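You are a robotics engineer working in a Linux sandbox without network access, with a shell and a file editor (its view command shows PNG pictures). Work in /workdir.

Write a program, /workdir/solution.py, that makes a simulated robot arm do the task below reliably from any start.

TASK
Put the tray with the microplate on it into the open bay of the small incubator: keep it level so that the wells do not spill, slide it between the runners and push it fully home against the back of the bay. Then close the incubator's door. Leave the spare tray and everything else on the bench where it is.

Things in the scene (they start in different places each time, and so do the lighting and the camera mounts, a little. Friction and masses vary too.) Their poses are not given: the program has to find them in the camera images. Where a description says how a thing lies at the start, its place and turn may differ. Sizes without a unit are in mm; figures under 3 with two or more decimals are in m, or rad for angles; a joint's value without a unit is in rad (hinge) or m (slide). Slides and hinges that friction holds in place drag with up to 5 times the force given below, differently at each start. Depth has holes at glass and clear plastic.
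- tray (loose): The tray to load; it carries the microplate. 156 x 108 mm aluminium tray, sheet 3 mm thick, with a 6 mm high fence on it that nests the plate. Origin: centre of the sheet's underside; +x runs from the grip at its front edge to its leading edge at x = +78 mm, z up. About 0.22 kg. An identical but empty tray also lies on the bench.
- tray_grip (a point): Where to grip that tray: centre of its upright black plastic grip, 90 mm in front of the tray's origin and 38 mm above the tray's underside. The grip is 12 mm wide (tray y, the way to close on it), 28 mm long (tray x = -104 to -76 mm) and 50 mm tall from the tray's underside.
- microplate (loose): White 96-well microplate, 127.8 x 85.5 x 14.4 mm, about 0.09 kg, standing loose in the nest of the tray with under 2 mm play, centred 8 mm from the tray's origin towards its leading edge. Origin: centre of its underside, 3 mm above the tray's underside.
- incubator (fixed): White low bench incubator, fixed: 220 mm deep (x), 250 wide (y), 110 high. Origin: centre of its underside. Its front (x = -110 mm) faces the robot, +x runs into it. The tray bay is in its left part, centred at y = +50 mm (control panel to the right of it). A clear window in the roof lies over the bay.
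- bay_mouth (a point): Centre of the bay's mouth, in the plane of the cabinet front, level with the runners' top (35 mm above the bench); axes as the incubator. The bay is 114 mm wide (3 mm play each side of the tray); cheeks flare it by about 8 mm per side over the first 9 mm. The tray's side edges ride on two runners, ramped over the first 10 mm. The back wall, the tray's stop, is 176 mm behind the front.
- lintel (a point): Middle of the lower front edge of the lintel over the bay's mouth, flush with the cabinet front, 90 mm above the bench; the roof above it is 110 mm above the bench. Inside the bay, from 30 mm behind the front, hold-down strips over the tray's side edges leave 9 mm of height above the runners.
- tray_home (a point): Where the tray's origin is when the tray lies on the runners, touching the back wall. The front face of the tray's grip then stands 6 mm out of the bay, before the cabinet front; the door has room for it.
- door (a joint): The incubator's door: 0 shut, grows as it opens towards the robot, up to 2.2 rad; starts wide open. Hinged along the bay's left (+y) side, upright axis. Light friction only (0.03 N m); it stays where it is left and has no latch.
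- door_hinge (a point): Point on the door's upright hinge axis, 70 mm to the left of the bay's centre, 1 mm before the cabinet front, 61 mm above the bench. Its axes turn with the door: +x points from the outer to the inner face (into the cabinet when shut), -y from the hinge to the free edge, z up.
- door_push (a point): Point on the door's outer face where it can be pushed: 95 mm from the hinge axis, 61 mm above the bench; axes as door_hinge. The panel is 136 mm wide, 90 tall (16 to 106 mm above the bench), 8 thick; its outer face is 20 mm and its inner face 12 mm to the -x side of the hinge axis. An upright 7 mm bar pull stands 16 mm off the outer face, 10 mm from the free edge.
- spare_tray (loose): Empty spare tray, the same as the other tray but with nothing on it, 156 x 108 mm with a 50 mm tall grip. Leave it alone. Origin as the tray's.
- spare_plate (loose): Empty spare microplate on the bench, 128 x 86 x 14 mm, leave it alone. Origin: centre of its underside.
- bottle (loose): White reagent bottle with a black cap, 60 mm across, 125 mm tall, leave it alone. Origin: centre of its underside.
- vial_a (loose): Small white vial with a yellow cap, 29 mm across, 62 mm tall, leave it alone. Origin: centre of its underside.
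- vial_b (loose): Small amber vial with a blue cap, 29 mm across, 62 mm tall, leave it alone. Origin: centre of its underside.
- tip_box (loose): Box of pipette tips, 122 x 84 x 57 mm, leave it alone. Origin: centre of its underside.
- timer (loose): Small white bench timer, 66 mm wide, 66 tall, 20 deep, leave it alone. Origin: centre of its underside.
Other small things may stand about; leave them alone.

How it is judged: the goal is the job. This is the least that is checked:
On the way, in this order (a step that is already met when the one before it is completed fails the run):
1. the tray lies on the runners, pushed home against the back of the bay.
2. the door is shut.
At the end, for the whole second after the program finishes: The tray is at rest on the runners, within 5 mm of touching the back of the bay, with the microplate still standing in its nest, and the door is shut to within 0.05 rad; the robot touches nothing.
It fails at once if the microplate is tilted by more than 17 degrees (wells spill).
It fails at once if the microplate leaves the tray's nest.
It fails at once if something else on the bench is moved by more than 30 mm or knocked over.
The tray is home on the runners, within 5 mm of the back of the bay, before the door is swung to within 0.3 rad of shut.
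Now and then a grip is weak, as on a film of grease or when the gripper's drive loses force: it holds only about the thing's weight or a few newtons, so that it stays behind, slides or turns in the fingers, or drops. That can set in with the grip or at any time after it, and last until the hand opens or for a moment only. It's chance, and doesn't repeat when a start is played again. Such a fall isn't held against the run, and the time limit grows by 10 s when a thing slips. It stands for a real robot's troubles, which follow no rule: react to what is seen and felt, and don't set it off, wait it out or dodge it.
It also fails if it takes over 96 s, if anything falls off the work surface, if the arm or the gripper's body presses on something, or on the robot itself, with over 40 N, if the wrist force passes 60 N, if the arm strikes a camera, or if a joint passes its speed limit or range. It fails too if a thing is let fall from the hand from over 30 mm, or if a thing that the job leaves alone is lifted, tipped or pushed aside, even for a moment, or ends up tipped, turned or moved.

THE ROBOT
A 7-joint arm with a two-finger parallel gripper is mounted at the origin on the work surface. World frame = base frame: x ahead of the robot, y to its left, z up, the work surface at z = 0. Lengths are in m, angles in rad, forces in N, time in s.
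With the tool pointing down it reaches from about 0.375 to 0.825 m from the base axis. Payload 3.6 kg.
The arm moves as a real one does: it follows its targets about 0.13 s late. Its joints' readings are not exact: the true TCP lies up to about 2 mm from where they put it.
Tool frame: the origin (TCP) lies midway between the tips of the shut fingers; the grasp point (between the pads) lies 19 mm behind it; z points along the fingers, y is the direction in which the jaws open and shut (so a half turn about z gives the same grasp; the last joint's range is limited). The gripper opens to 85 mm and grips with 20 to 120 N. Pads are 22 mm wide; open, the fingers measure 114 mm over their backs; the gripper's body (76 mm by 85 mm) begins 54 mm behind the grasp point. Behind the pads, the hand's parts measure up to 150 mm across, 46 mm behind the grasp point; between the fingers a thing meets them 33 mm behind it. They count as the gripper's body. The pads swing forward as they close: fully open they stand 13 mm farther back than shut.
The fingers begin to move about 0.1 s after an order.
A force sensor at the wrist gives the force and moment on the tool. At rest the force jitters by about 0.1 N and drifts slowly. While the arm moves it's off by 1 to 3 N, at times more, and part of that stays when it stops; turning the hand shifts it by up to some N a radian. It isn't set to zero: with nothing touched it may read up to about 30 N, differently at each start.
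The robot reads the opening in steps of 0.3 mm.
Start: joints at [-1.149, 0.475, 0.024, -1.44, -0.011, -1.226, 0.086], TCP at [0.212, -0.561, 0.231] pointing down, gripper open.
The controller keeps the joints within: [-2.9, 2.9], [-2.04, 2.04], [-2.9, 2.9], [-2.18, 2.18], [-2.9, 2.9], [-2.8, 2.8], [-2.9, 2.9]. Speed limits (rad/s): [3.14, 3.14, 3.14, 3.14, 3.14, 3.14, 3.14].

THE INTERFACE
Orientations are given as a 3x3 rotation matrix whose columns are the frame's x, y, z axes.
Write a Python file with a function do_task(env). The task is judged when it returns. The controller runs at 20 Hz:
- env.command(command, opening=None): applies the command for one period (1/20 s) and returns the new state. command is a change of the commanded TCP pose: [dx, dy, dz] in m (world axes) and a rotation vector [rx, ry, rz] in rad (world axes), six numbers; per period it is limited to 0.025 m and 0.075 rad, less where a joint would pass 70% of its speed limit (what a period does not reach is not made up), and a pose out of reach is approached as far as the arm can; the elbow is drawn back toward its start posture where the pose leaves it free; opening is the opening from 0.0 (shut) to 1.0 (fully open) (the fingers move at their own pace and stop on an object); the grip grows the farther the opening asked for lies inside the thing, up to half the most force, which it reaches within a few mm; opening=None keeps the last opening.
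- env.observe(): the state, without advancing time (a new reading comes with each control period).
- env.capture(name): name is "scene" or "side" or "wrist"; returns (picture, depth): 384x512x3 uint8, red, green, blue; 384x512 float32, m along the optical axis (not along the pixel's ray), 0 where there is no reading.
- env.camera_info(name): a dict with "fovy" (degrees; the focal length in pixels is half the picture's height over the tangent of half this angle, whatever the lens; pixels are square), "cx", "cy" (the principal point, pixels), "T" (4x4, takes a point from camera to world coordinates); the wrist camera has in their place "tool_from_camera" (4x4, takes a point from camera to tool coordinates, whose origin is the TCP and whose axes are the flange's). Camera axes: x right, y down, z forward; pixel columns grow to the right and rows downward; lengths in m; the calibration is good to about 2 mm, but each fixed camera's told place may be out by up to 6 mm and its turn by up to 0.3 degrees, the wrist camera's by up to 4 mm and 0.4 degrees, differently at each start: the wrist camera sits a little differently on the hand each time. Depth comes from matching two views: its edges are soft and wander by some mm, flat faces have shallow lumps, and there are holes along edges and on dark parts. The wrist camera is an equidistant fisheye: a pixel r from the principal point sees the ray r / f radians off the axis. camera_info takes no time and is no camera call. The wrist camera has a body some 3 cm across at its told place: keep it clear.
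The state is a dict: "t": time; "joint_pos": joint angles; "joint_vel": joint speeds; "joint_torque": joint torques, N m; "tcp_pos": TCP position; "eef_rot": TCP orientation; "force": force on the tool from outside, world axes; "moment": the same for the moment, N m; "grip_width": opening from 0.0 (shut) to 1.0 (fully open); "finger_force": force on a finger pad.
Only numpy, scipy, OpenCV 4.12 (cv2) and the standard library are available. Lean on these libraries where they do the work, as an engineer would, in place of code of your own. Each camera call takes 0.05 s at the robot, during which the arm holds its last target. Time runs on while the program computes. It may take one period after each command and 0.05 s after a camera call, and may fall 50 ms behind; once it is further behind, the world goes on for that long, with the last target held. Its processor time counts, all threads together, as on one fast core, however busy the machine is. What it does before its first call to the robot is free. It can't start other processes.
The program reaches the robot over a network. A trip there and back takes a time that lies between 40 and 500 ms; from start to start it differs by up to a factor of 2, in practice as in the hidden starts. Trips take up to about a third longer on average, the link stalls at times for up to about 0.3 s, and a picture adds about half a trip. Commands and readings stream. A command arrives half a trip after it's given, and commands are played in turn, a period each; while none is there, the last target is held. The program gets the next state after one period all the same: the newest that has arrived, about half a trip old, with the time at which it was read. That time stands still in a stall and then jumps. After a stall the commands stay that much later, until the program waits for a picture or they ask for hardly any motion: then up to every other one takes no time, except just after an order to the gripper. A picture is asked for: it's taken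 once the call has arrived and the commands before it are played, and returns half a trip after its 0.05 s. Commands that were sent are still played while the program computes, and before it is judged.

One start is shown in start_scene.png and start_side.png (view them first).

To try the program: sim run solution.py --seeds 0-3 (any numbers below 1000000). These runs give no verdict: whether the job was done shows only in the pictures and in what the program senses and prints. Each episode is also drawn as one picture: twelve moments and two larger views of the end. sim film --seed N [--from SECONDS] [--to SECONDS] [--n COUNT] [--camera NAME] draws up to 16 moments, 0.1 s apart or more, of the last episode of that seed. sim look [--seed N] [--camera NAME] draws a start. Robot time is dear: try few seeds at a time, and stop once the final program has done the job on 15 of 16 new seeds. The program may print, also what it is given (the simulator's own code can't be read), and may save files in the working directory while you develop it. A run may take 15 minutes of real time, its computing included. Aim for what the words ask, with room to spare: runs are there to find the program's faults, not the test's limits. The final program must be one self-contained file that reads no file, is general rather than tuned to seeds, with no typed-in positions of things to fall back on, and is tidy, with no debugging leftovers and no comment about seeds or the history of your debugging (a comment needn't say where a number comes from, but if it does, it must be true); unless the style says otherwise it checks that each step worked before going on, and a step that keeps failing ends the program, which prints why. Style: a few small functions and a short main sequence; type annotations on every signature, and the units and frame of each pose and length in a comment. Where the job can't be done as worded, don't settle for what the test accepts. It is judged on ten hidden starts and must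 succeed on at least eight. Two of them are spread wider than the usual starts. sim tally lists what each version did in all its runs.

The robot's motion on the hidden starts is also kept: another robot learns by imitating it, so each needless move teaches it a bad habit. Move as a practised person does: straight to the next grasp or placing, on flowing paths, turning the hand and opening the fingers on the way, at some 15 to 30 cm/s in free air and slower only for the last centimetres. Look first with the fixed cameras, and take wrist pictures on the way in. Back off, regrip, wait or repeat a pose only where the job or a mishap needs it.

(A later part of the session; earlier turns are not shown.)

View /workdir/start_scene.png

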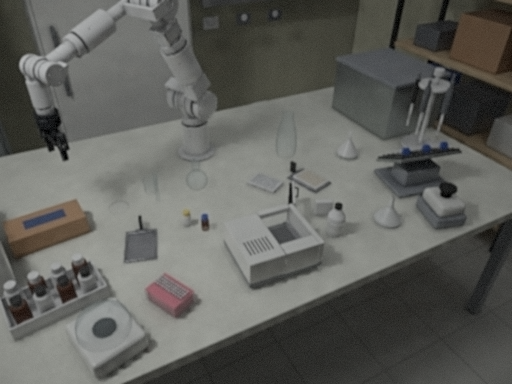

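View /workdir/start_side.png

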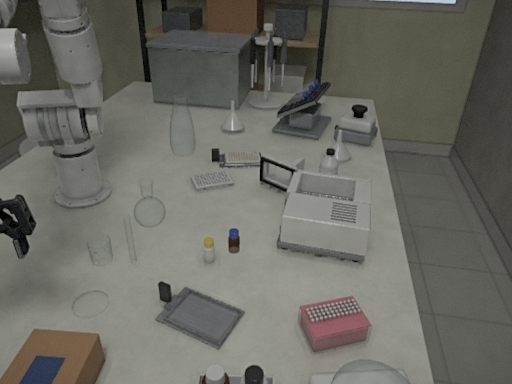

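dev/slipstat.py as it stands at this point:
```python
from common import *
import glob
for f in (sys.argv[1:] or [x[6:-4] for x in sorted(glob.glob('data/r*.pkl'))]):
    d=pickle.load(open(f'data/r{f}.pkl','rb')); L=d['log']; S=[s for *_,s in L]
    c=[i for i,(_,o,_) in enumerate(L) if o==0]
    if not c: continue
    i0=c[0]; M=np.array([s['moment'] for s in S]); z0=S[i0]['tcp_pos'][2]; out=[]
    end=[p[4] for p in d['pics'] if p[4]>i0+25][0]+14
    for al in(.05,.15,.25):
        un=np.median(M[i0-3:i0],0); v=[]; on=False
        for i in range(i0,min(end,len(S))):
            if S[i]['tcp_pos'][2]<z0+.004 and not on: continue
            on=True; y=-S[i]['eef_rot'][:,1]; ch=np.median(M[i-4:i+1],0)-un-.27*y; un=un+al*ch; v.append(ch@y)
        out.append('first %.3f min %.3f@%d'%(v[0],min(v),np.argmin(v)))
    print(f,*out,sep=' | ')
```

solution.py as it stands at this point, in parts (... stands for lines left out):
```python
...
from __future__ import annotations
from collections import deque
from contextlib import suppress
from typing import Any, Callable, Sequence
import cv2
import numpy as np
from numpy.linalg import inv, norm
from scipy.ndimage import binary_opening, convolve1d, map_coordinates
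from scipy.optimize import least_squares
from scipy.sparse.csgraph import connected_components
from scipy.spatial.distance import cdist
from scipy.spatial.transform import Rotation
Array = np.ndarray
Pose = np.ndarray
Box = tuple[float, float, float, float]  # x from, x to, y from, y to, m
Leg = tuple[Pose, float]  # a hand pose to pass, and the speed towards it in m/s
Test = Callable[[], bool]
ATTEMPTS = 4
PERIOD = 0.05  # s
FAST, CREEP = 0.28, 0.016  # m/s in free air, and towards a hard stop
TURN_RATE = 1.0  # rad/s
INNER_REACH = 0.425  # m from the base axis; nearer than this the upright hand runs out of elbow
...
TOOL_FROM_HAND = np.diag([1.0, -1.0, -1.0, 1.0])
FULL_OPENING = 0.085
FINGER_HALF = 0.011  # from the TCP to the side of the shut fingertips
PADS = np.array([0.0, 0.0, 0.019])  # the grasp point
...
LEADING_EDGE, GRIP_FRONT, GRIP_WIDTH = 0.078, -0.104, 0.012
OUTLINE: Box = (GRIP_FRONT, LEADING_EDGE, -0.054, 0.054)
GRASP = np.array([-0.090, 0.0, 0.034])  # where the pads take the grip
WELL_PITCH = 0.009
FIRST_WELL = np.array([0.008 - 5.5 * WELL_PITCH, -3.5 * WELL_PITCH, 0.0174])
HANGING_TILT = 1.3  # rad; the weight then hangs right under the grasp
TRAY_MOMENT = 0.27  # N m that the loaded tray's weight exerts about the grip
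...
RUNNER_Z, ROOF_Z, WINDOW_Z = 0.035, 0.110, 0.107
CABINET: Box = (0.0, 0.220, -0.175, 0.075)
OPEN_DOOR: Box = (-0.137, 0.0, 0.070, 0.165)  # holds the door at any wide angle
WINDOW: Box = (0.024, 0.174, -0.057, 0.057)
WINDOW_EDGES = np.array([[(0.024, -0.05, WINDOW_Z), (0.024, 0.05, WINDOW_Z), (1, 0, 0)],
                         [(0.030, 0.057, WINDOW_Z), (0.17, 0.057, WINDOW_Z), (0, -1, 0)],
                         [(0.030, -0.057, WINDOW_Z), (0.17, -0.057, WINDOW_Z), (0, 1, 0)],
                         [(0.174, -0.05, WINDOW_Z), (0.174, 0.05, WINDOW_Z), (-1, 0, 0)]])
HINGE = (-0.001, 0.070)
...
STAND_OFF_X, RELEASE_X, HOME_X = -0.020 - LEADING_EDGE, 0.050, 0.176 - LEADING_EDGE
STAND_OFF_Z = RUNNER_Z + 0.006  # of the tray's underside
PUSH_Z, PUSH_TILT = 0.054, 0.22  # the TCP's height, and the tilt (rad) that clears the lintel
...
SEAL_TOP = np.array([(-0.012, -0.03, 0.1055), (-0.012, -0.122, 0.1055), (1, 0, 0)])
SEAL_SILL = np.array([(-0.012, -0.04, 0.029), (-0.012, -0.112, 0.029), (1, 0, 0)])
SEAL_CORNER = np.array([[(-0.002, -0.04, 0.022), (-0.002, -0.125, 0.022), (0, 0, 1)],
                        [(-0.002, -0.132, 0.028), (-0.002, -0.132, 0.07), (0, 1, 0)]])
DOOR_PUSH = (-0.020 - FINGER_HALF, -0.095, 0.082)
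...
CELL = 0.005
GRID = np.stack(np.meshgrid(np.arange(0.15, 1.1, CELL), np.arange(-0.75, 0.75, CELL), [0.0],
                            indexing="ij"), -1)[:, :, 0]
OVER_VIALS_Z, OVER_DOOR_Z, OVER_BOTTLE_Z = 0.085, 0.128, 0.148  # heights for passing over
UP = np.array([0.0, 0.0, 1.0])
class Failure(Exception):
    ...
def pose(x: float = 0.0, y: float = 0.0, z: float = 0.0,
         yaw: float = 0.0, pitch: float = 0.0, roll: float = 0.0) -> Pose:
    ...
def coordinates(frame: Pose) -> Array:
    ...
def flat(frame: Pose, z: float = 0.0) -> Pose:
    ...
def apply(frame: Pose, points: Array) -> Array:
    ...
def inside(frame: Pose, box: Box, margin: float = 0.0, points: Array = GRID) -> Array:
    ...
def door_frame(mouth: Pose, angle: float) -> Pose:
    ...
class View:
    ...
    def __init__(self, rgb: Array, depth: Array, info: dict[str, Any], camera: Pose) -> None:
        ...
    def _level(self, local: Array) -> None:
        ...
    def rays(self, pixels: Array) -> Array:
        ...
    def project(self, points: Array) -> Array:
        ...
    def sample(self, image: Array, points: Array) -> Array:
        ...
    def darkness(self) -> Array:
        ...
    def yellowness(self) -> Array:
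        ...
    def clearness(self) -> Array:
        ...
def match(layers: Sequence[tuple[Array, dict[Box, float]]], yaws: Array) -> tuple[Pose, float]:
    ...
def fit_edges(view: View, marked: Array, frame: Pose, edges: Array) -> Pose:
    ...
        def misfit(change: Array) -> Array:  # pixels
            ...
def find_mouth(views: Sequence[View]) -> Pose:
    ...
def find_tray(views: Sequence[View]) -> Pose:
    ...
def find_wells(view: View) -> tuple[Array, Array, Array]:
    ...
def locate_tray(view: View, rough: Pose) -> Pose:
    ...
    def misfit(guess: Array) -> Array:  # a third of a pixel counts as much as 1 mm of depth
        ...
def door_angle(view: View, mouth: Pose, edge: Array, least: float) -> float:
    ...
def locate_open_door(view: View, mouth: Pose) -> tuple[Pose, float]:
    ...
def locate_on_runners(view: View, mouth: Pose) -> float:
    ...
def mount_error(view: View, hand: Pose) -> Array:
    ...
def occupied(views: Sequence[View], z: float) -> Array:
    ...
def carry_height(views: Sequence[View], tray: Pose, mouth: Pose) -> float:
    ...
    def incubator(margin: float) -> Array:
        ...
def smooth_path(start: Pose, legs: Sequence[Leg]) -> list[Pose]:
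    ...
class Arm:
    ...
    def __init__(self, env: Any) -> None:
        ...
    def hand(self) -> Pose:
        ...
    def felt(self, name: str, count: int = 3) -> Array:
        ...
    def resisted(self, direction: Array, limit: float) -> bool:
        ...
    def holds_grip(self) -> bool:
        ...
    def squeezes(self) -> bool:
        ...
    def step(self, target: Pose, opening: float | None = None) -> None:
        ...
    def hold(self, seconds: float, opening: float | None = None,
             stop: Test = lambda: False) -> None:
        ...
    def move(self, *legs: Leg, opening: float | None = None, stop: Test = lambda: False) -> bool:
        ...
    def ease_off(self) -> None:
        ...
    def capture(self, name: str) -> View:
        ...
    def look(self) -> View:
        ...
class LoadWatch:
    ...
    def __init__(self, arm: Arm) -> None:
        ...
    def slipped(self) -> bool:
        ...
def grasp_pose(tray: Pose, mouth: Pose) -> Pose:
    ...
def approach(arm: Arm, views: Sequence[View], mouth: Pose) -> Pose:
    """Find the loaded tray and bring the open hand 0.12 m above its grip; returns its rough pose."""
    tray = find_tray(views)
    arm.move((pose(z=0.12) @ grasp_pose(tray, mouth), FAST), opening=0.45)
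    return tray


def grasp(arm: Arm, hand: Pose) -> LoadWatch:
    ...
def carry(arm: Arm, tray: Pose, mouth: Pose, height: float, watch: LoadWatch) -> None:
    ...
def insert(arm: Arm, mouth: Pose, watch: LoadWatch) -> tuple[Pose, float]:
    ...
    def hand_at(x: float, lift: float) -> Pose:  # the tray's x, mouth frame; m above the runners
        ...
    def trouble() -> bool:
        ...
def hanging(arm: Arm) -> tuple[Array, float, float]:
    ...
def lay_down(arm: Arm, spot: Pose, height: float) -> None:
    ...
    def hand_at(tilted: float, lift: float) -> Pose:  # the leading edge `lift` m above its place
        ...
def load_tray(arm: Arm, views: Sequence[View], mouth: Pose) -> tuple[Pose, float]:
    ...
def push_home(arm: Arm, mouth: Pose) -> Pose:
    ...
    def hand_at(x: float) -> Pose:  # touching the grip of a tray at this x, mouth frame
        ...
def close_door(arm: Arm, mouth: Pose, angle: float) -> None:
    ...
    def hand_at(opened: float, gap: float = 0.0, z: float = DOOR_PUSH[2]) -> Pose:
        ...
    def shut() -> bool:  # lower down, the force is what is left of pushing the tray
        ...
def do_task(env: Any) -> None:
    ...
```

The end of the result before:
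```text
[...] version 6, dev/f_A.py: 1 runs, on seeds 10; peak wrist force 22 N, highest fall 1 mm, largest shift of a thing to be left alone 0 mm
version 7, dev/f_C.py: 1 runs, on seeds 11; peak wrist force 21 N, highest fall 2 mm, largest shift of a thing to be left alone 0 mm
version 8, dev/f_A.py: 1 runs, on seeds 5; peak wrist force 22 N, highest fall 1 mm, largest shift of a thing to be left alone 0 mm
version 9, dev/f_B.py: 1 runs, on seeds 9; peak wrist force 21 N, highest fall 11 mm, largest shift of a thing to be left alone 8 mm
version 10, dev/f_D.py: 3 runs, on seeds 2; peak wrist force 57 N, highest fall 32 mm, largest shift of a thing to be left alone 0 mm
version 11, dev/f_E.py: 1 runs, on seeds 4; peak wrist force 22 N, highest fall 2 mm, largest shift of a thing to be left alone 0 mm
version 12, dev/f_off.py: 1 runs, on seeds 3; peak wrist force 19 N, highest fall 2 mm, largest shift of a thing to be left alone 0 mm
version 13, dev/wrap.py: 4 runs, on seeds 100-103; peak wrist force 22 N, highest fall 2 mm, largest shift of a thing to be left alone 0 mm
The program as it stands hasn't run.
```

```bash
cd /workdir && sed -i 's|"""Find the loaded tray and bring the open hand 0.12 m above its grip; returns its rough pose."""|"""Find the loaded tray, bring the open hand 0.12 m over its grip; returns its rough pose."""|' solution.py && sed -n 260,420p solution.py && sim run solution.py --seeds 200-203
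```

```text
def find_tray(views: Sequence[View]) -> Pose:
    """The loaded tray's rough pose on the bench: a raised yellowish plate and a black grip."""
    plates, grips = [], []
    for view in views:
        top, tint, dark = GRID + FIRST_WELL[2] * UP, view.yellowness(), view.darkness()
        raised = 1 - abs(view.sample(view.heights, top) - FIRST_WELL[2]) / 0.014
        yellow = 0.4 + view.sample(tint - np.median(tint[abs(view.heights) < 0.005]), top) / 0.1
        plates.append(raised.clip(0, 1) * yellow.clip(0, 1))
        grips.append(np.mean([view.sample(dark, GRID + z * UP) for z in (0.02, 0.03, 0.04)], 0))
    # Boxes in the tray frame, m: each part, and the part with its surroundings.
    plate = (np.nan_to_num(plates).max(0) * (norm(GRID, axis=2) < 0.9),
             {(-0.056, 0.072, -0.043, 0.043): 1.62, (-0.076, 0.092, -0.063, 0.063): -1.0})
    grip = (np.nan_to_num(grips).mean(0),
            {(-0.104, -0.076, -0.008, 0.008): 1.0, (-0.125, -0.06, -0.04, 0.04): -0.5})
    # Other things are dark too, so the plate counts twice.
    tray, score = match([plate, plate, grip], np.radians(np.arange(-120, 121, 8)))
    if score < 0.012:
        raise Failure("the tray with the microplate is not in sight")
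    return tray


def find_wells(view: View) -> tuple[Array, Array, Array]:
    """The filled wells' pixels, their world points, and the vectors between neighbours."""
    spots = cv2.morphologyEx(view.yellowness(), cv2.MORPH_TOPHAT, np.ones((21, 21), np.uint8))
    spots[view.darkness() > 0.75] = 0
    mask = (spots > 0.55 * np.percentile(spots, 99.3)).astype(np.uint8)
    _, _, stats, pixels = cv2.connectedComponentsWithStats(mask, connectivity=4)
    columns, rows = pixels.round().astype(int).T
    depth = cv2.medianBlur(np.nan_to_num(view.depth), 5)[rows, columns]
    across = np.sqrt(stats[:, cv2.CC_STAT_AREA] * 4 / np.pi) * depth / view.focal  # m
    sized = (across > 0.004) & (across < 0.009) & (stats[:, cv2.CC_STAT_TOP] > 0)
    pixels, points = pixels[sized], apply(view.camera, (view.rays(pixels) * depth[:, None])[sized])
    neighbours = abs(cdist(points, points) - WELL_PITCH) < 0.002
    _, groups = connected_components(neighbours)
    wells = (groups == np.bincount(groups, minlength=1).argmax()) & (neighbours.sum(1) >= 2)
    if wells.sum() < 16:
        raise Failure("the microplate is not in the wrist camera's sight")
    first, second = np.nonzero(neighbours & wells)
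    return pixels[wells], points[wells], points[second] - points[first]


def locate_tray(view: View, rough: Pose) -> Pose:
    """The tray's pose from its grid of wells; `rough` only tells which way it points."""
    pixels, points, links = find_wells(view)
    normal = np.linalg.svd(points - points.mean(0))[2][2]
    normal *= np.sign(normal @ (view.camera[:3, 3] - points[0]))
    axes = Rotation.align_vectors([normal, rough[:3, 0]], [UP, (1, 0, 0)], [np.inf, 1])[0]
    turn = np.angle(np.sum((axes.inv().apply(links) @ [1, 1j, 0]) ** 4)) / 4  # modulo a right angle
    axes *= Rotation.from_euler("z", turn)
    grid = axes.inv().apply(points)[:, :2] / WELL_PITCH
    index = np.round(grid - np.angle(np.exp(2j * np.pi * grid).sum(0)) / (2 * np.pi))
    index -= index.min(0)
    if index[:, 1].max() != 7 or index[:, 0].max() > 11:
        raise Failure("the microplate is partly out of the wrist camera's sight")
    wells = FIRST_WELL + np.c_[index, np.zeros(len(index))] * WELL_PITCH  # tray frame, m

    def misfit(guess: Array) -> Array:  # a third of a pixel counts as much as 1 mm of depth
        placed = apply(pose(*guess), wells)
        return np.r_[(view.project(placed) - pixels).ravel() * 3, (placed - points) @ normal * 1000]

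    start = np.r_[(points - axes.apply(wells)).mean(0), axes.as_euler("ZYX")]
    return pose(*least_squares(misfit, start, loss="soft_l1", x_scale=[1, 1, 1, 10, 10, 10]).x)


def door_angle(view: View, mouth: Pose, edge: Array, least: float) -> float:
    """The door's angle, from `least` up, at which an edge of its seal stands out most."""
    angles = np.arange(least, 2.3, 0.01)
    across = np.linspace(-0.007, 0.007, 8)  # m from the edge, towards the seal
    strip = np.linspace(edge[0], edge[1], 20)[:, None] + across[:, None] * edge[2]
    points = np.array([apply(door_frame(mouth, angle), strip.reshape(-1, 3)) for angle in angles])
    dark = view.sample(view.darkness(), points).reshape(len(angles), -1, len(across))
    return float(angles[np.nan_to_num(dark @ np.sign(across)).sum(1).argmax()])


def locate_open_door(view: View, mouth: Pose) -> tuple[Pose, float]:
    """The mouth's pose, shifted to where the open door shows its hinge, and the door's angle."""
    angle = door_angle(view, mouth, SEAL_SILL, least=1.45)
    blackness = -0.5 * np.log(1.05 - view.darkness())  # tells the seal from its shadow
    with suppress(Failure):
        door = fit_edges(view, blackness, door_frame(mouth, angle), SEAL_CORNER)
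        x, y, _, yaw, _, _ = coordinates(inv(mouth @ pose(*HINGE)) @ door)
        if np.hypot(x, y) < 0.015:
            return mouth @ pose(x, y), -yaw
    return mouth, angle


def locate_on_runners(view: View, mouth: Pose) -> float:
    """x of the tray's origin (mouth frame, m), from the top of its grip before the bay."""
    x, y, z = apply(inv(mouth), view.cloud.reshape(-1, 3)).T
    top = (abs(z - RUNNER_Z - 0.05) < 0.005) & (abs(y) < 0.005) & (-0.1 < x) & (x < -0.005)
    if top.sum() < 100:
        raise Failure("the tray does not lie on the runners")
    return float(np.percentile(x[top], 2)) - GRIP_FRONT


def mount_error(view: View, hand: Pose) -> Array:
    """By how much (hand frame, m) the wrist camera misplaces the fully open pads' front faces."""
    x, y, z = apply(inv(hand), view.cloud.reshape(-1, 3)).T
    pads = ((abs(abs(y) - FULL_OPENING / 2 - 0.004) < 0.009) & (abs(z - 0.024) < 0.008)
            & (abs(x - FINGER_HALF) < 0.008))
    front = np.percentile(x[pads], 75)
    faces = pads & (x > front - 0.0015)
    middle = (np.median(y[faces & (y > 0)]) + np.median(y[faces & (y < 0)])) / 2
    return np.array([front - FINGER_HALF, middle, 0.0])


def occupied(views: Sequence[View], z: float) -> Array:
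    """The GRID points past which no camera sees at a height of z m."""
    clear = np.any([view.sample(view.heights, GRID + z * UP) < z - 0.004 for view in views], 0)
    return binary_opening(~clear, np.ones((3, 3)))


def carry_height(views: Sequence[View], tray: Pose, mouth: Pose) -> float:
    """The height (m) at which the tray's underside clears all on its way to the bay."""
    def incubator(margin: float) -> Array:
        return inside(mouth, CABINET, margin) | inside(mouth, OPEN_DOOR, margin)

    goal = mouth @ pose(STAND_OFF_X)
    if norm((goal - tray)[:2, 3]) < 0.025:
        return STAND_OFF_Z
    swept = np.any([inside(pose(*station), OUTLINE, 0.008)
                    for station in np.linspace(coordinates(tray), coordinates(goal), 12)], 0)
    between = swept & ~incubator(0.035) & ~inside(tray, OUTLINE) & ~inside(goal, OUTLINE)
    for height in (OVER_DOOR_Z,) if (swept & incubator(0.0)).any() else (OVER_VIALS_Z, OVER_DOOR_Z):
        if not (between & occupied(views, height - 0.015)).any():
            return height
    return OVER_BOTTLE_Z


# ---------------------------------------------------------------------------- moving

def smooth_path(start: Pose, legs: Sequence[Leg]) -> list[Pose]:
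    """One hand pose per period, from rest to rest, with rounded corners."""
    knots, times = [coordinates(start)], [0.0]
    for goal, speed in legs:
        knots.append(coordinates(goal))
        change = knots[-1] - knots[-2]
        times.append(times[-1] + max(norm(change[:3]) / speed, norm(change[3:]) / TURN_RATE, 1e-3))
    ticks = np.arange(-4, times[-1] / PERIOD + 5) * PERIOD
    path = np.stack([np.interp(ticks, times, column) for column in np.transpose(knots)], 1)
    keep_out = min(INNER_REACH + 0.02, *(norm(knot[:2]) for knot in knots))  # m from the base axis
    path[:, :2] *= np.maximum(1, keep_out / norm(path[:, :2], axis=1, keepdims=True))
    window = np.hanning(11)[1:-1]
    path = convolve1d(path, window / window.sum(), axis=0, mode="nearest")
    return [pose(*row) for row in path[1:]]


class Arm:
    """Streams hand poses to the robot and keeps its last second of readings."""

    def __init__(self, env: Any) -> None:
        self.env = env
        self.states = deque([env.observe()] * 20, maxlen=20)
        self.target = flat(self.hand(), self.hand()[2, 3])  # the commanded hand pose
        self.camera_shift = np.zeros(3)  # correction to the wrist camera's place, hand frame, m
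        self.camera_shift = -mount_error(self.capture("wrist"), self.hand())

    def hand(self) -> Pose:
        """The hand's pose as last read."""
        tool = np.eye(4)
        tool[:3, :3], tool[:3, 3] = self.states[-1]["eef_rot"], self.states[-1]["tcp_pos"]
seed 200: ran (18.41 s, 0.47 s of it while the program computed)
  peaks (forces smoothed over 0.04 s; joint_speed as a share of its limit): {'wrist_N': 19.34, 'joint_speed': 0.32}
  printed:
    The tray is home and the door is shut.
seed 201: ran (23.15 s, 0.87 s of it while the program computed)
  peaks (forces smoothed over 0.04 s; joint_speed as a share of its limit): {'wrist_N': 20.78, 'joint_speed': 0.33}
  printed:
    Mishap: the microplate is partly out of the wrist camera's sight.
    Mishap: the microplate is partly out of the wrist camera's sight.
    The tray is home and the door is shut.
seed 202: ran (21.05 s, 0.59 s of it while the program computed)
  peaks (forces smoothed over 0.04 s; joint_speed as a share of its limit): {'wrist_N': 19.84, 'joint_speed': 0.29}
  printed:
    The tray is home and the door is shut.
seed 203: ran (18.23 s, 0.45 s of it while the program computed)
  peaks (forces smoothed over 0.04 s; joint_speed as a share of its limit): {'wrist_N': 22.78, 'joint_speed': 0.33}
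  printed:
    The tray is home and the door is shut.
seed 200 drawn, picture: /workdir/pics/film_40_200.png
seed 201 drawn, picture: /workdir/pics/film_40_201.png
seed 202 drawn, picture: /workdir/pics/film_40_202.png
seed 203 drawn, picture: /workdir/pics/film_40_203.png
4 run
```

View /workdir/pics/film_40_201.png

View /workdir/pics/film_40_200.png

```bash
cd /workdir && cat dev/wrap.py dev/rv.py dev/check.py; ls -t data | head
```

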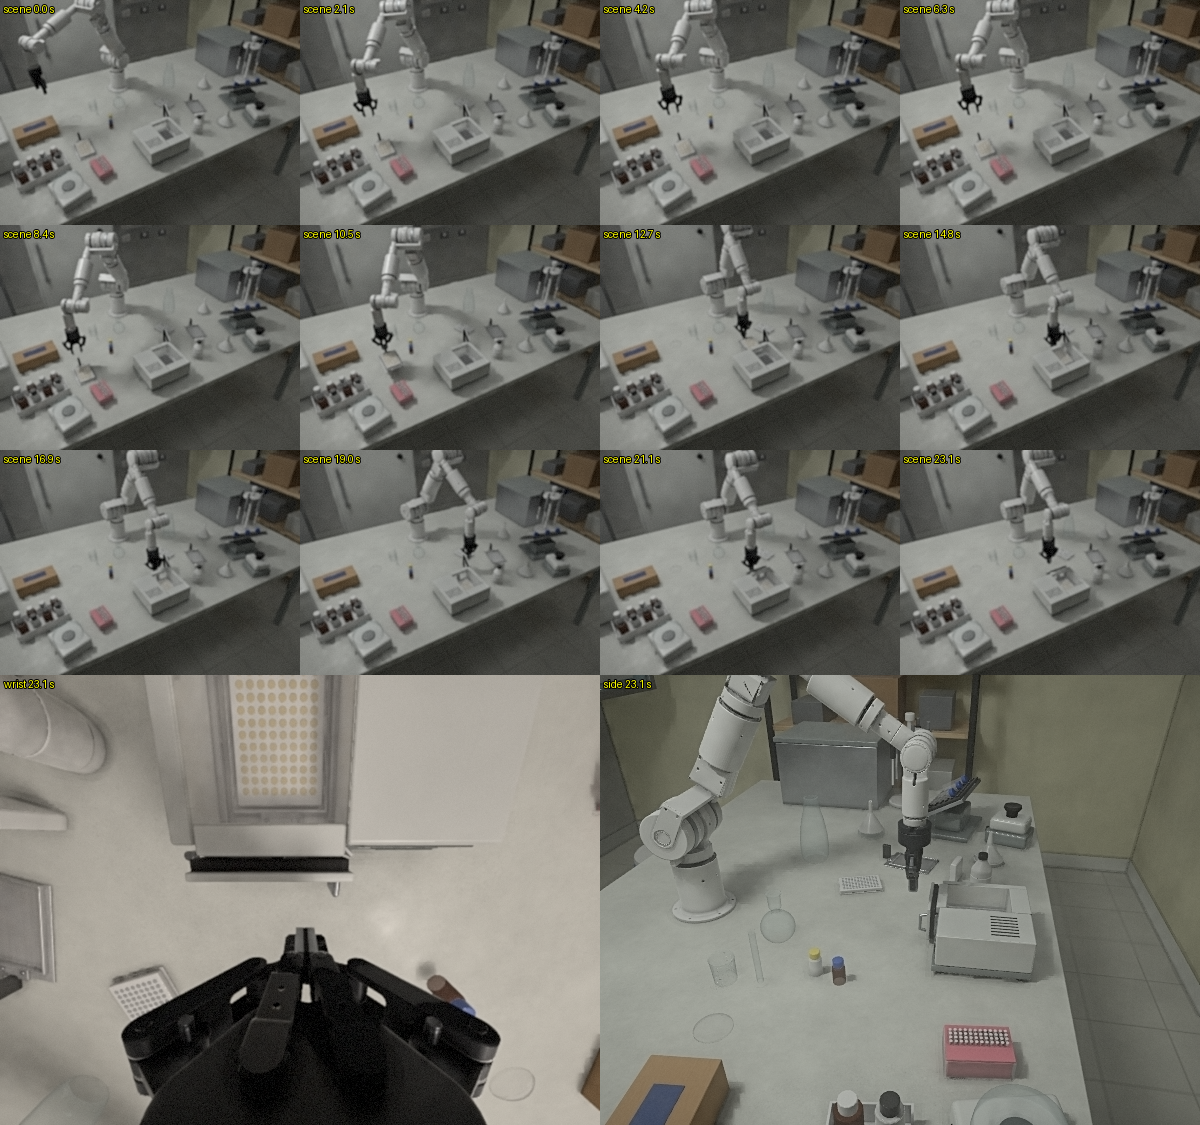

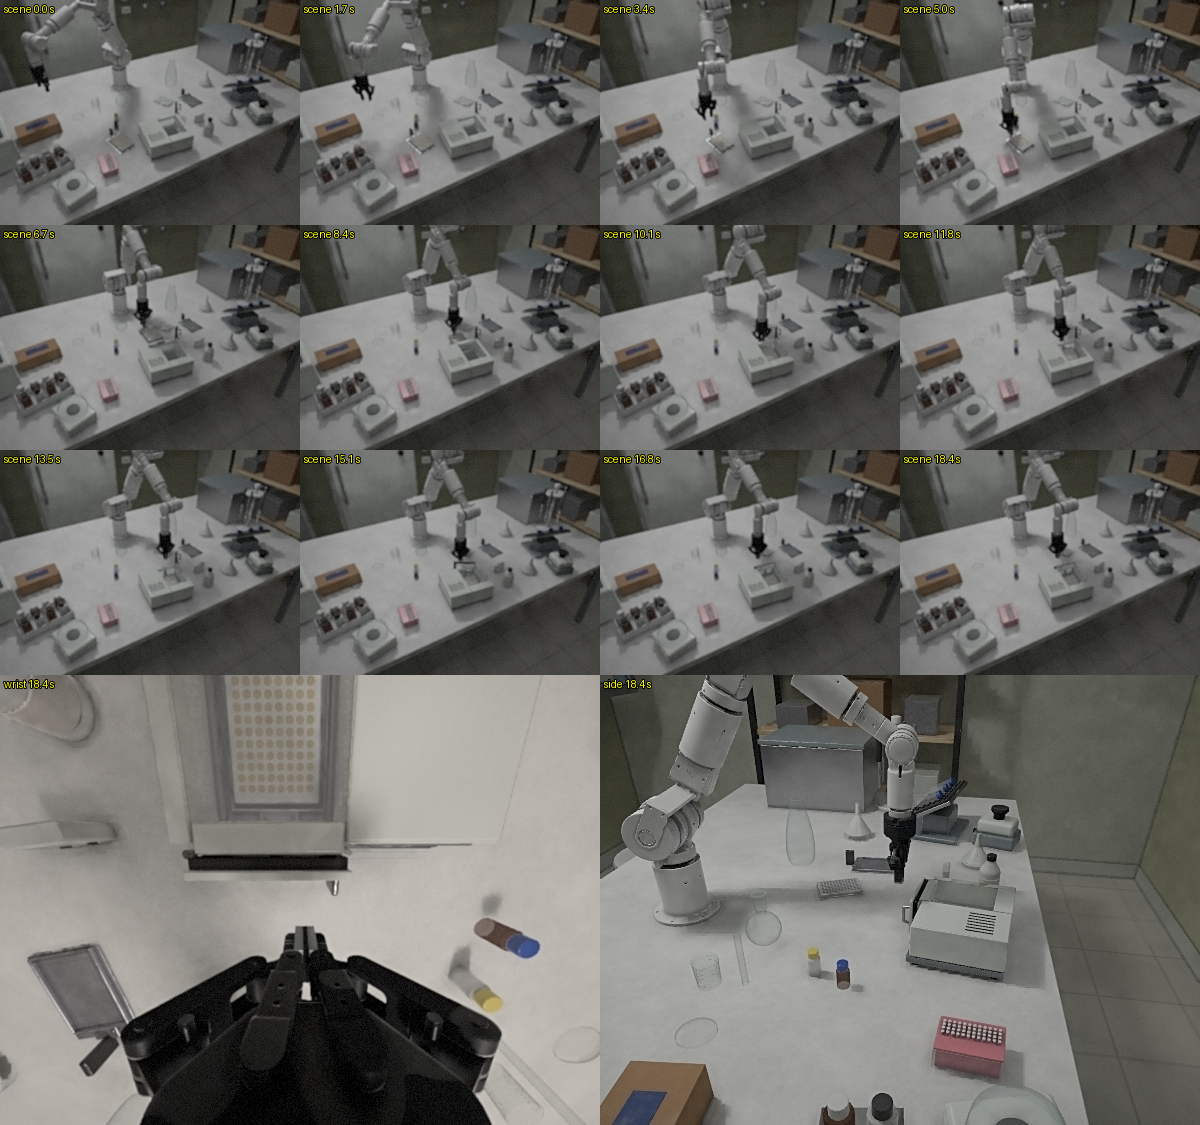

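```text
import sys,os,pickle,traceback,numpy as np
sys.path[:0]=['/workdir','/workdir/dev']
import solution
from common import fmt
from numpy.linalg import inv
class Spy:
    def __init__(s,env): s.e=env; s.log=[]; s.pics=[]; s.s0=s.s=env.observe(); s.hook=None
    def command(s,c,opening=None):
        if s.hook: opening=s.hook(s,opening)
        r=s.s=s.mask(s.e.command(c,opening)); s.log.append((np.array(c),opening,r)); return r
    def observe(s): return s.mask(s.e.observe())
    def mask(s,r):
        if s.hook and .1<r['grip_width']<.15: r=dict(r,finger_force=58.)
        return r
    def camera_info(s,n): return s.e.camera_info(n)
    def capture(s,n):
        a=s.e.capture(n); s.pics.append((n,a,s.e.camera_info(n),s.e.observe(),len(s.log))); return a
ORIG={}
def trace(spy,name,f):
    o=ORIG.setdefault(name,getattr(solution,name))
    def w(*a,**k):
        r=o(*a,**k); print('%.1f'%spy.s['t'],name,f(a,r)); return r
    setattr(solution,name,w)
def do_task(env,hook=None):
    s=Spy(env); s.hook=hook; G={}
    def door(a,r): G['fix']=a[1]; return fmt(inv(a[1])@r[0])+' angle %.2f'%r[1]
    trace(s,'find_mouth',lambda a,r:fmt(r)); trace(s,'locate_tray',lambda a,r:fmt(r)+' // '+fmt(inv(a[1])@r)); trace(s,'carry_height',lambda a,r:r)
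    trace(s,'locate_open_door',door); trace(s,'locate_on_runners',lambda a,r:round(r,4))
    trace(s,'push_home',lambda a,r:'window-door '+fmt(inv(a[1])@r)+' window-fixed '+fmt(inv(G['fix'])@r)); trace(s,'lay_down',lambda a,r:'')
    trace(s,'close_door',lambda a,r:'')
    try: solution.do_task(s)
    except Exception: print(traceback.format_exc())
    finally:
        k=os.getpid()
        pickle.dump(dict(log=s.log,pics=s.pics,s0=s.s0),open('/workdir/data/r%d.pkl'%k,'wb')); print('saved r%d'%k)
import sys,pickle; sys.path[:0]=['dev','.']
from solution import *; from plot import plot
d=pickle.load(open(f'data/r{sys.argv[1]}.pkl','rb')); L=d['log']; S=[s for _,_,s in L]
g=lambda k:np.array([s[k] for s in S]); t=g('t'); p=g('tcp_pos'); R=g('eef_rot')
c=d['s0']['tcp_pos']+np.cumsum([a[:3] for a,_,_ in L],0)
Rh=R@np.diag([1,-1,-1]); yaw=np.arctan2(Rh[:,1,0],Rh[:,0,0]); Y=Rotation.from_euler('z',yaw).inv()
m=(t>=float(sys.argv[2]))&(t<=float(sys.argv[3])) if len(sys.argv)>2 else t>-1
F=g('force');M=g('moment'); i0=np.argmax(m)
e=Y.apply(p-np.roll(c,4,0)); e[:4]=0
plot('pics/a.png',t[m],[('pos',(p-p[i0])[m]*1e3),('err lag4 hand',np.clip(e,-.012,.012)[m]*1e3),('F hand',Y.apply(F-F[i0])[m]),('M hand',Y.apply(M-M[i0])[m]),('pitch,roll deg',np.clip(Rotation.from_matrix(Rh).as_euler('ZYX',True)[m,1:],-2,2)),('w mm, ff',np.c_[g('grip_width')*85,g('finger_force')][m]),('q1,q3,q4',g('joint_pos')[m][:,[0,2,3]])])
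ims=[]
for n,a,info,s,k in d['pics'][3:]:
    im=a[0][...,::-1].copy(); cv2.putText(im,'%.2f'%s['t'],(5,20),0,.6,(0,0,255)); ims.append(im)
if ims:
    while len(ims)%3: ims.append(ims[0]*0)
    cv2.imwrite('pics/b.png',np.vstack([np.hstack(ims[i:i+3]) for i in range(0,len(ims),3)]))
"""Independent end check from the last wrist picture: wells seen through the window, and the door."""
from common import *
def check(k):
    P=pickle.load(open(f'data/r{k}.pkl','rb'))['pics']; sh=-mount_error(V(P[0]),H(P[0])); M=find_mouth([V(p) for p in P[1:3]])
    v=V(P[-1],sh); M=fit_edges(v,v.clearness(),M,WINDOW_EDGES[:3]); h=M@pose(HOME_X,0,RUNNER_Z)
    rays=v.rays(np.dstack(np.indices(v.depth.shape)[::-1])); d=((RUNNER_Z+.0174-v.camera[2,3])/(rays@v.camera[2,:3])).astype('f4')
    a=door_angle(v,M,SEAL_TOP,-.1); v.depth=np.where(np.isnan(v.depth),d,v.depth)
    print(k,'plate vs home',fmt(inv(h)@locate_tray(v,h)).split('|')[0],'door %.2f'%a)
for k in sys.argv[1:]:
    try: check(k)
    except Exception as e: print(k,'check failed',repr(e))
r27916.pkl
r27913.pkl
r27917.pkl
r27918.pkl
r26856.pkl
r25677.pkl
r24602.pkl
r23064.pkl
r20610.pkl
r19598.pkl
```

```bash
cd /workdir && sim run dev/wrap.py --seeds 201; cat dev/common.py
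```

```text
seed 201: ran (23.06 s, 0.77 s of it while the program computed)
  peaks (forces smoothed over 0.04 s; joint_speed as a share of its limit): {'wrist_N': 20.98, 'joint_speed': 0.33}
  printed:
    0.0 find_mouth 646.2 2.1 0.0 | 1.66 0.00 0.00
    Mishap: the microplate is partly out of the wrist camera's sight.
    Mishap: the microplate is partly out of the wrist camera's sight.
    7.6 locate_tray 552.7 -438.4 -0.1 | 1.94 -0.18 0.45 // -7.3 1.6 -0.1 | 1.94 -0.18 0.45
    7.6 carry_height 0.085
    12.2 locate_tray 549.0 -1.6 41.3 | 1.49 0.16 0.11 // 92.2 -0.8 -15.7 | -0.14 0.23 0.10
    12.2 locate_open_door -4.2 -3.8 0.0 | -0.00 0.00 0.00 angle 1.90
    14.9 locate_on_runners 0.0511
    17.4 push_home window-door 0.3 1.1 0.0 | 0.49 0.00 0.00 window-fixed -3.9 -2.7 0.0 | 0.49 0.00 0.00
    21.5 close_door 
    The tray is home and the door is shut.
    saved r4876
seed 201 drawn, picture: /workdir/pics/film_41_201.png
1 run
import sys,pickle; sys.path[:0]=['/workdir/dev','/workdir']
import solution
from solution import *
def fmt(T):
    c=coordinates(T); return '%.1f %.1f %.1f | %.2f %.2f %.2f'%(*c[:3]*1000,*np.degrees(c[3:]))
def H(p):
    s=p[3]; T=np.eye(4);T[:3,:3]=s['eef_rot'];T[:3,3]=s['tcp_pos']; return T@TOOL_FROM_HAND
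def V(p,sh=np.zeros(3)):
    if p[0]!='wrist': return View(*p[1],p[2],p[2]['T'])
    return View(*p[1],p[2],H(p)@pose(*sh)@TOOL_FROM_HAND@p[2]['tool_from_camera'])
```

```bash
cd /workdir && cat > dev/w1.py <<'E'
from common import *
P=pickle.load(open('data/r4876.pkl','rb'))['pics']; sh=-mount_error(V(P[0]),H(P[0]))
ims=[]
for p in P[3:]:
    if p[0]!='wrist': continue
    v=V(p,sh); im=p[1][0][...,::-1].copy()
    spots = cv2.morphologyEx(v.yellowness(), cv2.MORPH_TOPHAT, np.ones((21, 21), np.uint8))
    spots[v.darkness() > 0.75] = 0
    thr=0.55 * np.percentile(spots, 99.3)
    im2=cv2.cvtColor((spots/thr*100).clip(0,255).astype('u1'),cv2.COLOR_GRAY2BGR); im2[spots>thr,0]=0
    try:
        px,pt,l=find_wells(v)
        for q in px: cv2.circle(im,tuple(q.round().astype(int)),1,(0,0,255),-1)
        print(p[3]['t'],len(px),thr,fmt(H(p)))
    except Failure as e: print(e)
    ims.append(np.hstack([im,im2])[:260])
cv2.imwrite('pics/b.png',cv2.resize(np.vstack([ims[0],ims[2],ims[4]]),None,fx=1.5,fy=1.5))
E
python dev/w1.py
```

View /workdir/pics/b.png

```text
2.8333 27 0.12770604 468.2 -440.2 136.3 | -0.02 0.00 -0.11
the microplate is not in the wrist camera's sight
5.3 26 0.12761046 468.5 -440.4 136.6 | -0.09 -0.05 -0.05
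the microplate is not in the wrist camera's sight
7.7333 31 0.12796448 468.6 -440.3 136.6 | -0.07 -0.05 -0.06
12.4083 64 0.1365822 456.8 -3.4 56.9 | 1.62 -0.07 0.01
the microplate is not in the wrist camera's sight
the microplate is not in the wrist camera's sight
```

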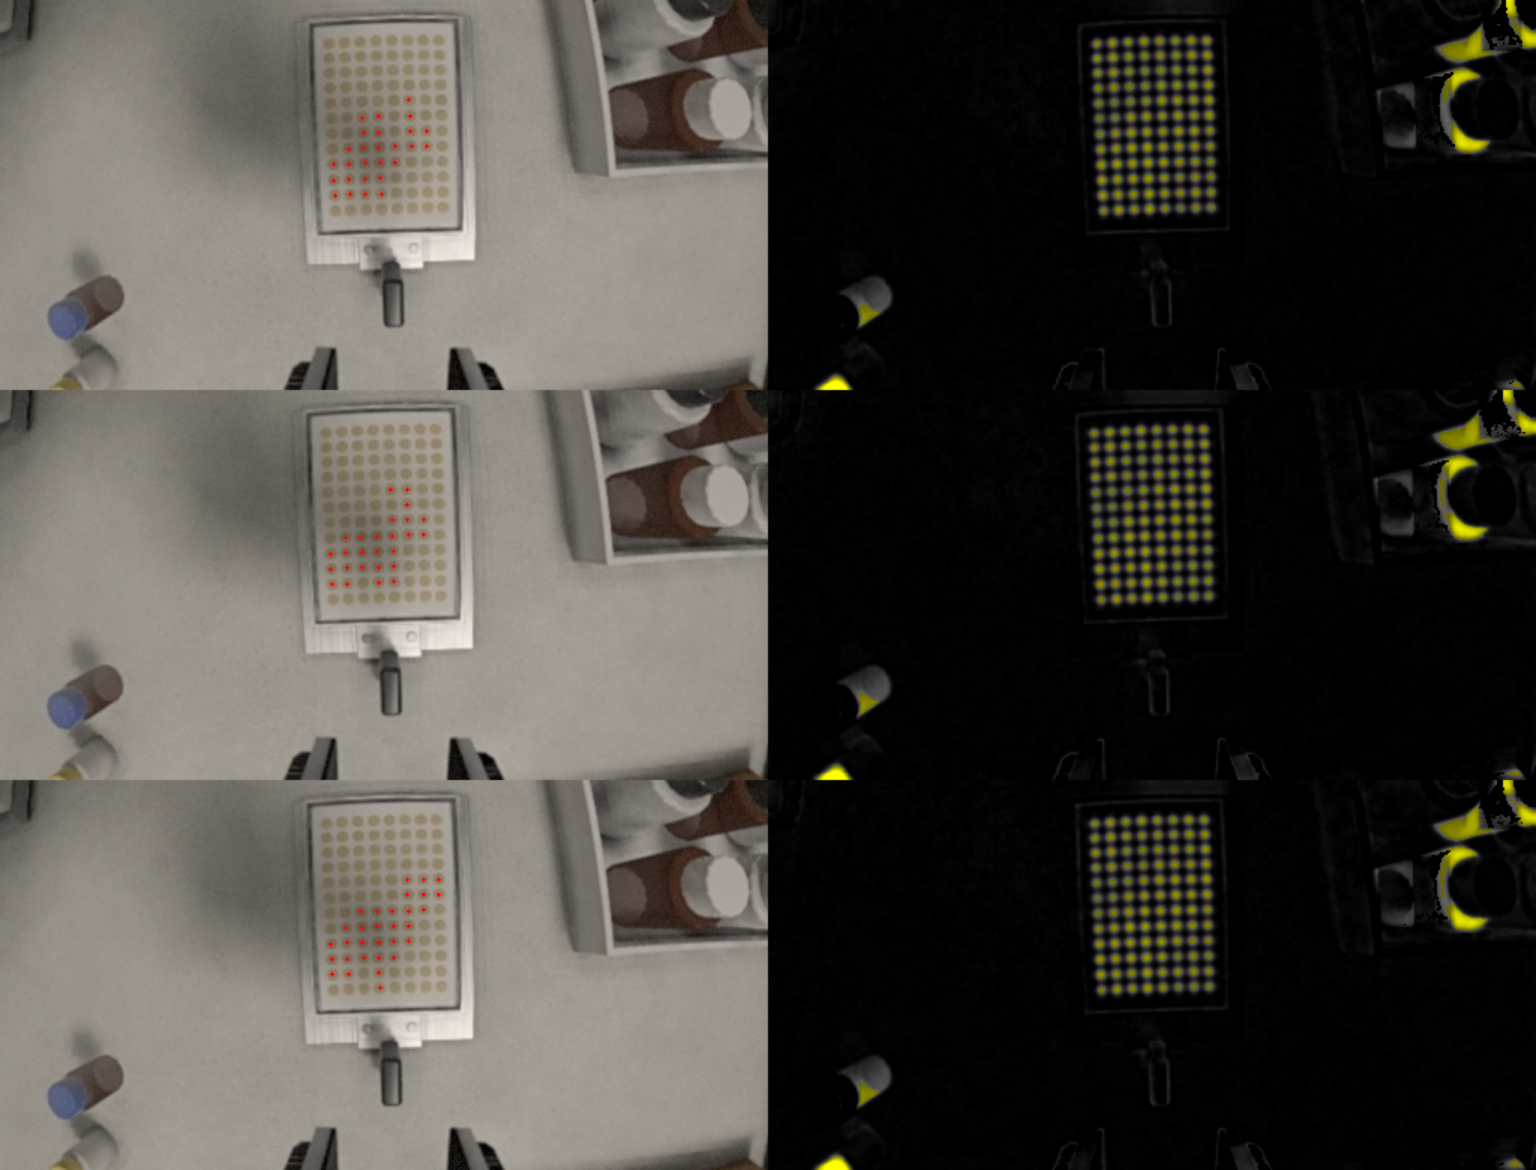

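```bash
cd /workdir && cp solution.py dev/sol_old.py && python - <<'E'
s=open('solution.py').read()
old="    mask = (spots > 0.55 * np.percentile(spots, 99.3)).astype(np.uint8)\n"
new="    peaks = cv2.dilate(spots, np.ones((15, 15), np.uint8))\n    mask = (spots > np.maximum(0.5 * peaks, 0.04)).astype(np.uint8)\n"
assert old in s
open('solution.py','w').write(s.replace(old,new))
E
cat > dev/w2.py <<'E'
from common import *
import glob, sol_old, os
for f in sorted(glob.glob('data/r*.pkl'),key=os.path.getmtime):
    try:
        P=pickle.load(open(f,'rb'))['pics']
        if P[0][0]!='wrist': continue
        sh=-mount_error(V(P[0]),H(P[0]))
    except Exception as e: print(f,e); continue
    for p in P[3:]:
        if p[0]!='wrist': continue
        v=V(p,sh); out=[];T=[]
        for m in (sol_old,solution):
            try:
                n=len(m.find_wells(v)[0]); 
                try: T.append(m.locate_tray(v,H(p))); out.append(str(n))
                except m.Failure: out.append('%d!'%n)
            except m.Failure: out.append('-')
        if out!=['-','-']:
            px=None
            try:
                px=find_wells(v)[0].round().astype(int)
                sp=cv2.morphologyEx(v.yellowness(), cv2.MORPH_TOPHAT, np.ones((21, 21), np.uint8))[px[:,1],px[:,0]]
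            except Failure: sp=[0]
            print(f,'%.1f z=%.0f'%(p[3]['t'],H(p)[2,3]*1e3),out,'peak %.2f'%np.min(sp),fmt(inv(T[0])@T[1]) if len(T)==2 else '')
E
python dev/w2.py
```

```text
data/r11673.pkl 2.6 z=136 ['96', '96'] peak 0.17 -0.0 -0.0 0.0 | -0.00 0.01 -0.02
data/r11673.pkl 6.7 z=57 ['64', '64'] peak 0.26 0.0 0.0 0.0 | 0.01 -0.05 0.08
data/r11677.pkl 2.8 z=137 ['96', '96'] peak 0.15 -0.0 -0.0 -0.0 | -0.00 0.03 -0.05
data/r11677.pkl 7.3 z=57 ['64', '64'] peak 0.23 -0.0 0.0 0.0 | 0.02 0.04 0.10
data/r11678.pkl 2.6 z=135 ['96', '96'] peak 0.16 -0.0 0.0 0.0 | 0.00 -0.01 0.08
data/r11678.pkl 7.2 z=57 ['64', '64'] peak 0.23 -0.0 -0.0 -0.0 | 0.01 0.07 -0.03
data/r11675.pkl 4.7 z=136 ['96', '96'] peak 0.16 0.0 -0.0 -0.0 | -0.00 -0.05 0.03
data/r11675.pkl 9.4 z=58 ['64', '64'] peak 0.24 -0.0 0.0 -0.0 | -0.01 0.05 0.04
data/r16143.pkl 5.1 z=136 ['96', '96'] peak 0.15 0.0 0.0 0.0 | 0.01 -0.03 0.02
data/r16143.pkl 10.5 z=58 ['88', '88'] peak 0.25 0.0 0.0 0.0 | 0.02 -0.02 0.01
data/r16143.pkl 10.8 z=57 ['88', '88'] peak 0.25 0.0 0.0 0.0 | 0.01 -0.04 0.04
data/r16143.pkl 13.2 z=21 ['72', '72'] peak 0.26 -0.0 0.0 -0.0 | 0.02 0.01 0.05
data/r16143.pkl 15.2 z=56 ['72', '72'] peak 0.26 0.0 0.0 0.0 | 0.01 -0.07 0.01
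data/r17252.pkl 2.7 z=136 ['96', '96'] peak 0.17 0.0 -0.0 0.0 | 0.01 -0.00 -0.00
data/r17252.pkl 7.6 z=58 ['72', '72'] peak 0.24 0.0 -0.0 -0.0 | -0.00 -0.00 -0.08
data/r18580.pkl 2.6 z=136 ['96', '96'] peak 0.18 0.0 -0.0 0.0 | -0.02 -0.01 -0.03
data/r18580.pkl 5.1 z=43 ['72', '72'] peak 0.27 -0.0 -0.0 0.0 | -0.00 0.02 0.01
data/r18580.pkl 7.1 z=20 ['64', '64'] peak 0.27 -0.0 -0.0 -0.0 | -0.01 0.00 -0.05
data/r18580.pkl 10.9 z=57 ['64', '64'] peak 0.27 -0.0 0.0 -0.0 | -0.01 0.03 0.06
data/r19598.pkl 2.8 z=137 ['96', '96'] peak 0.15 -0.0 -0.0 -0.0 | 0.01 0.01 -0.05
data/r19598.pkl 6.5 z=102 ['72', '72'] peak 0.22 0.0 0.0 0.0 | 0.01 -0.01 0.02
data/r19598.pkl 10.5 z=35 ['64', '64'] peak 0.22 0.0 0.0 -0.0 | 0.02 -0.03 0.07
data/r19598.pkl 12.7 z=56 ['64', '64'] peak 0.22 -0.0 0.0 -0.0 | 0.02 0.06 0.04
data/r20610.pkl 5.0 z=136 ['96', '96'] peak 0.17 -0.0 -0.0 0.0 | 0.02 -0.03 0.02
data/r20610.pkl 8.8 z=146 ['80', '80'] peak 0.27 -0.0 0.0 -0.0 | -0.01 0.02 0.02
data/r23064.pkl 4.9 z=136 ['96', '96'] peak 0.17 0.0 0.0 0.0 | 0.00 -0.03 0.02
data/r23064.pkl 8.8 z=146 ['80', '80'] peak 0.26 -0.0 0.0 0.0 | 0.01 0.03 0.02
data/r23064.pkl 11.4 z=137 ['76', '69'] peak 0.07 8.9 -0.0 0.0 | 0.01 0.13 -0.07
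data/r23064.pkl 15.5 z=200 ['96', '96'] peak 0.12 0.0 0.0 0.0 | -0.00 0.01 0.05
data/r23064.pkl 16.7 z=136 ['88', '88'] peak 0.20 -0.0 -0.0 0.0 | 0.02 0.04 -0.02
data/r23064.pkl 20.4 z=61 ['64', '64'] peak 0.26 0.0 0.0 0.0 | 0.03 -0.07 -0.01
data/r24602.pkl 4.7 z=136 ['96', '96'] peak 0.16 0.0 0.0 0.0 | 0.00 -0.02 0.03
data/r24602.pkl 8.5 z=127 ['80', '80'] peak 0.23 0.0 0.0 -0.0 | 0.00 -0.02 0.01
data/r24602.pkl 10.7 z=15 ['64', '64'] peak 0.24 0.0 -0.0 0.0 | -0.01 -0.08 -0.07
data/r24602.pkl 12.7 z=57 ['64', '64'] peak 0.24 -0.0 -0.0 -0.0 | -0.00 0.04 0.00
data/r25677.pkl 5.0 z=136 ['96', '96'] peak 0.18 0.0 -0.0 0.0 | 0.02 -0.01 -0.03
data/r25677.pkl 8.8 z=146 ['80', '80'] peak 0.26 0.0 0.0 0.0 | -0.01 -0.00 0.04
data/r25677.pkl 15.5 z=18 ['72', '72'] peak 0.27 0.0 0.0 0.0 | -0.00 -0.04 0.05
data/r25677.pkl 17.6 z=57 ['72', '72'] peak 0.27 -0.0 -0.0 -0.0 | -0.01 0.07 -0.00
data/r26856.pkl 4.7 z=136 ['96', '96'] peak 0.16 -0.0 -0.0 0.0 | 0.02 0.01 -0.06
data/r26856.pkl 9.3 z=58 ['64', '64'] peak 0.24 0.0 0.0 0.0 | 0.00 -0.04 0.01
data/r27918.pkl 2.9 z=136 ['96', '96'] peak 0.15 -0.0 -0.0 -0.0 | -0.00 0.01 -0.02
data/r27918.pkl 7.6 z=58 ['64', '64'] peak 0.22 0.0 -0.0 -0.0 | -0.01 -0.02 -0.08
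data/r27917.pkl 4.7 z=135 ['96', '96'] peak 0.18 -0.0 0.0 0.0 | -0.01 0.02 0.09
data/r27917.pkl 9.4 z=58 ['72', '72'] peak 0.25 0.0 -0.0 0.0 | 0.00 -0.03 -0.08
data/r27913.pkl 3.2 z=137 ['96', '96'] peak 0.15 -0.0 -0.0 -0.0 | -0.01 0.02 -0.04
data/r27913.pkl 7.7 z=57 ['64', '64'] peak 0.22 -0.0 -0.0 -0.0 | -0.01 0.04 -0.09
data/r27916.pkl 4.7 z=136 ['96', '96'] peak 0.15 0.0 0.0 0.0 | 0.02 0.02 0.11
data/r27916.pkl 9.2 z=58 ['64', '64'] peak 0.22 -0.0 0.0 0.0 | -0.00 0.00 0.03
data/r27916.pkl 9.5 z=57 ['64', '64'] peak 0.22 -0.0 0.0 0.0 | -0.00 -0.02 0.04
data/r27916.pkl 11.0 z=18 ['64', '64'] peak 0.23 -0.0 0.0 -0.0 | -0.00 0.02 0.11
data/r27916.pkl 13.0 z=52 ['64', '64'] peak 0.23 -0.0 0.0 -0.0 | 0.00 0.02 0.09
data/r4876.pkl 2.8 z=136 ['27!', '96'] peak 0.14 
data/r4876.pkl 4.1 z=200 ['-', '96'] peak 0.09 
data/r4876.pkl 5.3 z=137 ['26!', '96'] peak 0.14 
data/r4876.pkl 6.6 z=200 ['-', '96'] peak 0.10 
data/r4876.pkl 7.7 z=137 ['31', '96'] peak 0.15 -0.2 -0.1 -0.2 | 0.02 0.44 -0.40
data/r4876.pkl 12.4 z=57 ['64', '64'] peak 0.22 0.0 -0.0 0.0 | -0.01 -0.04 -0.06
```

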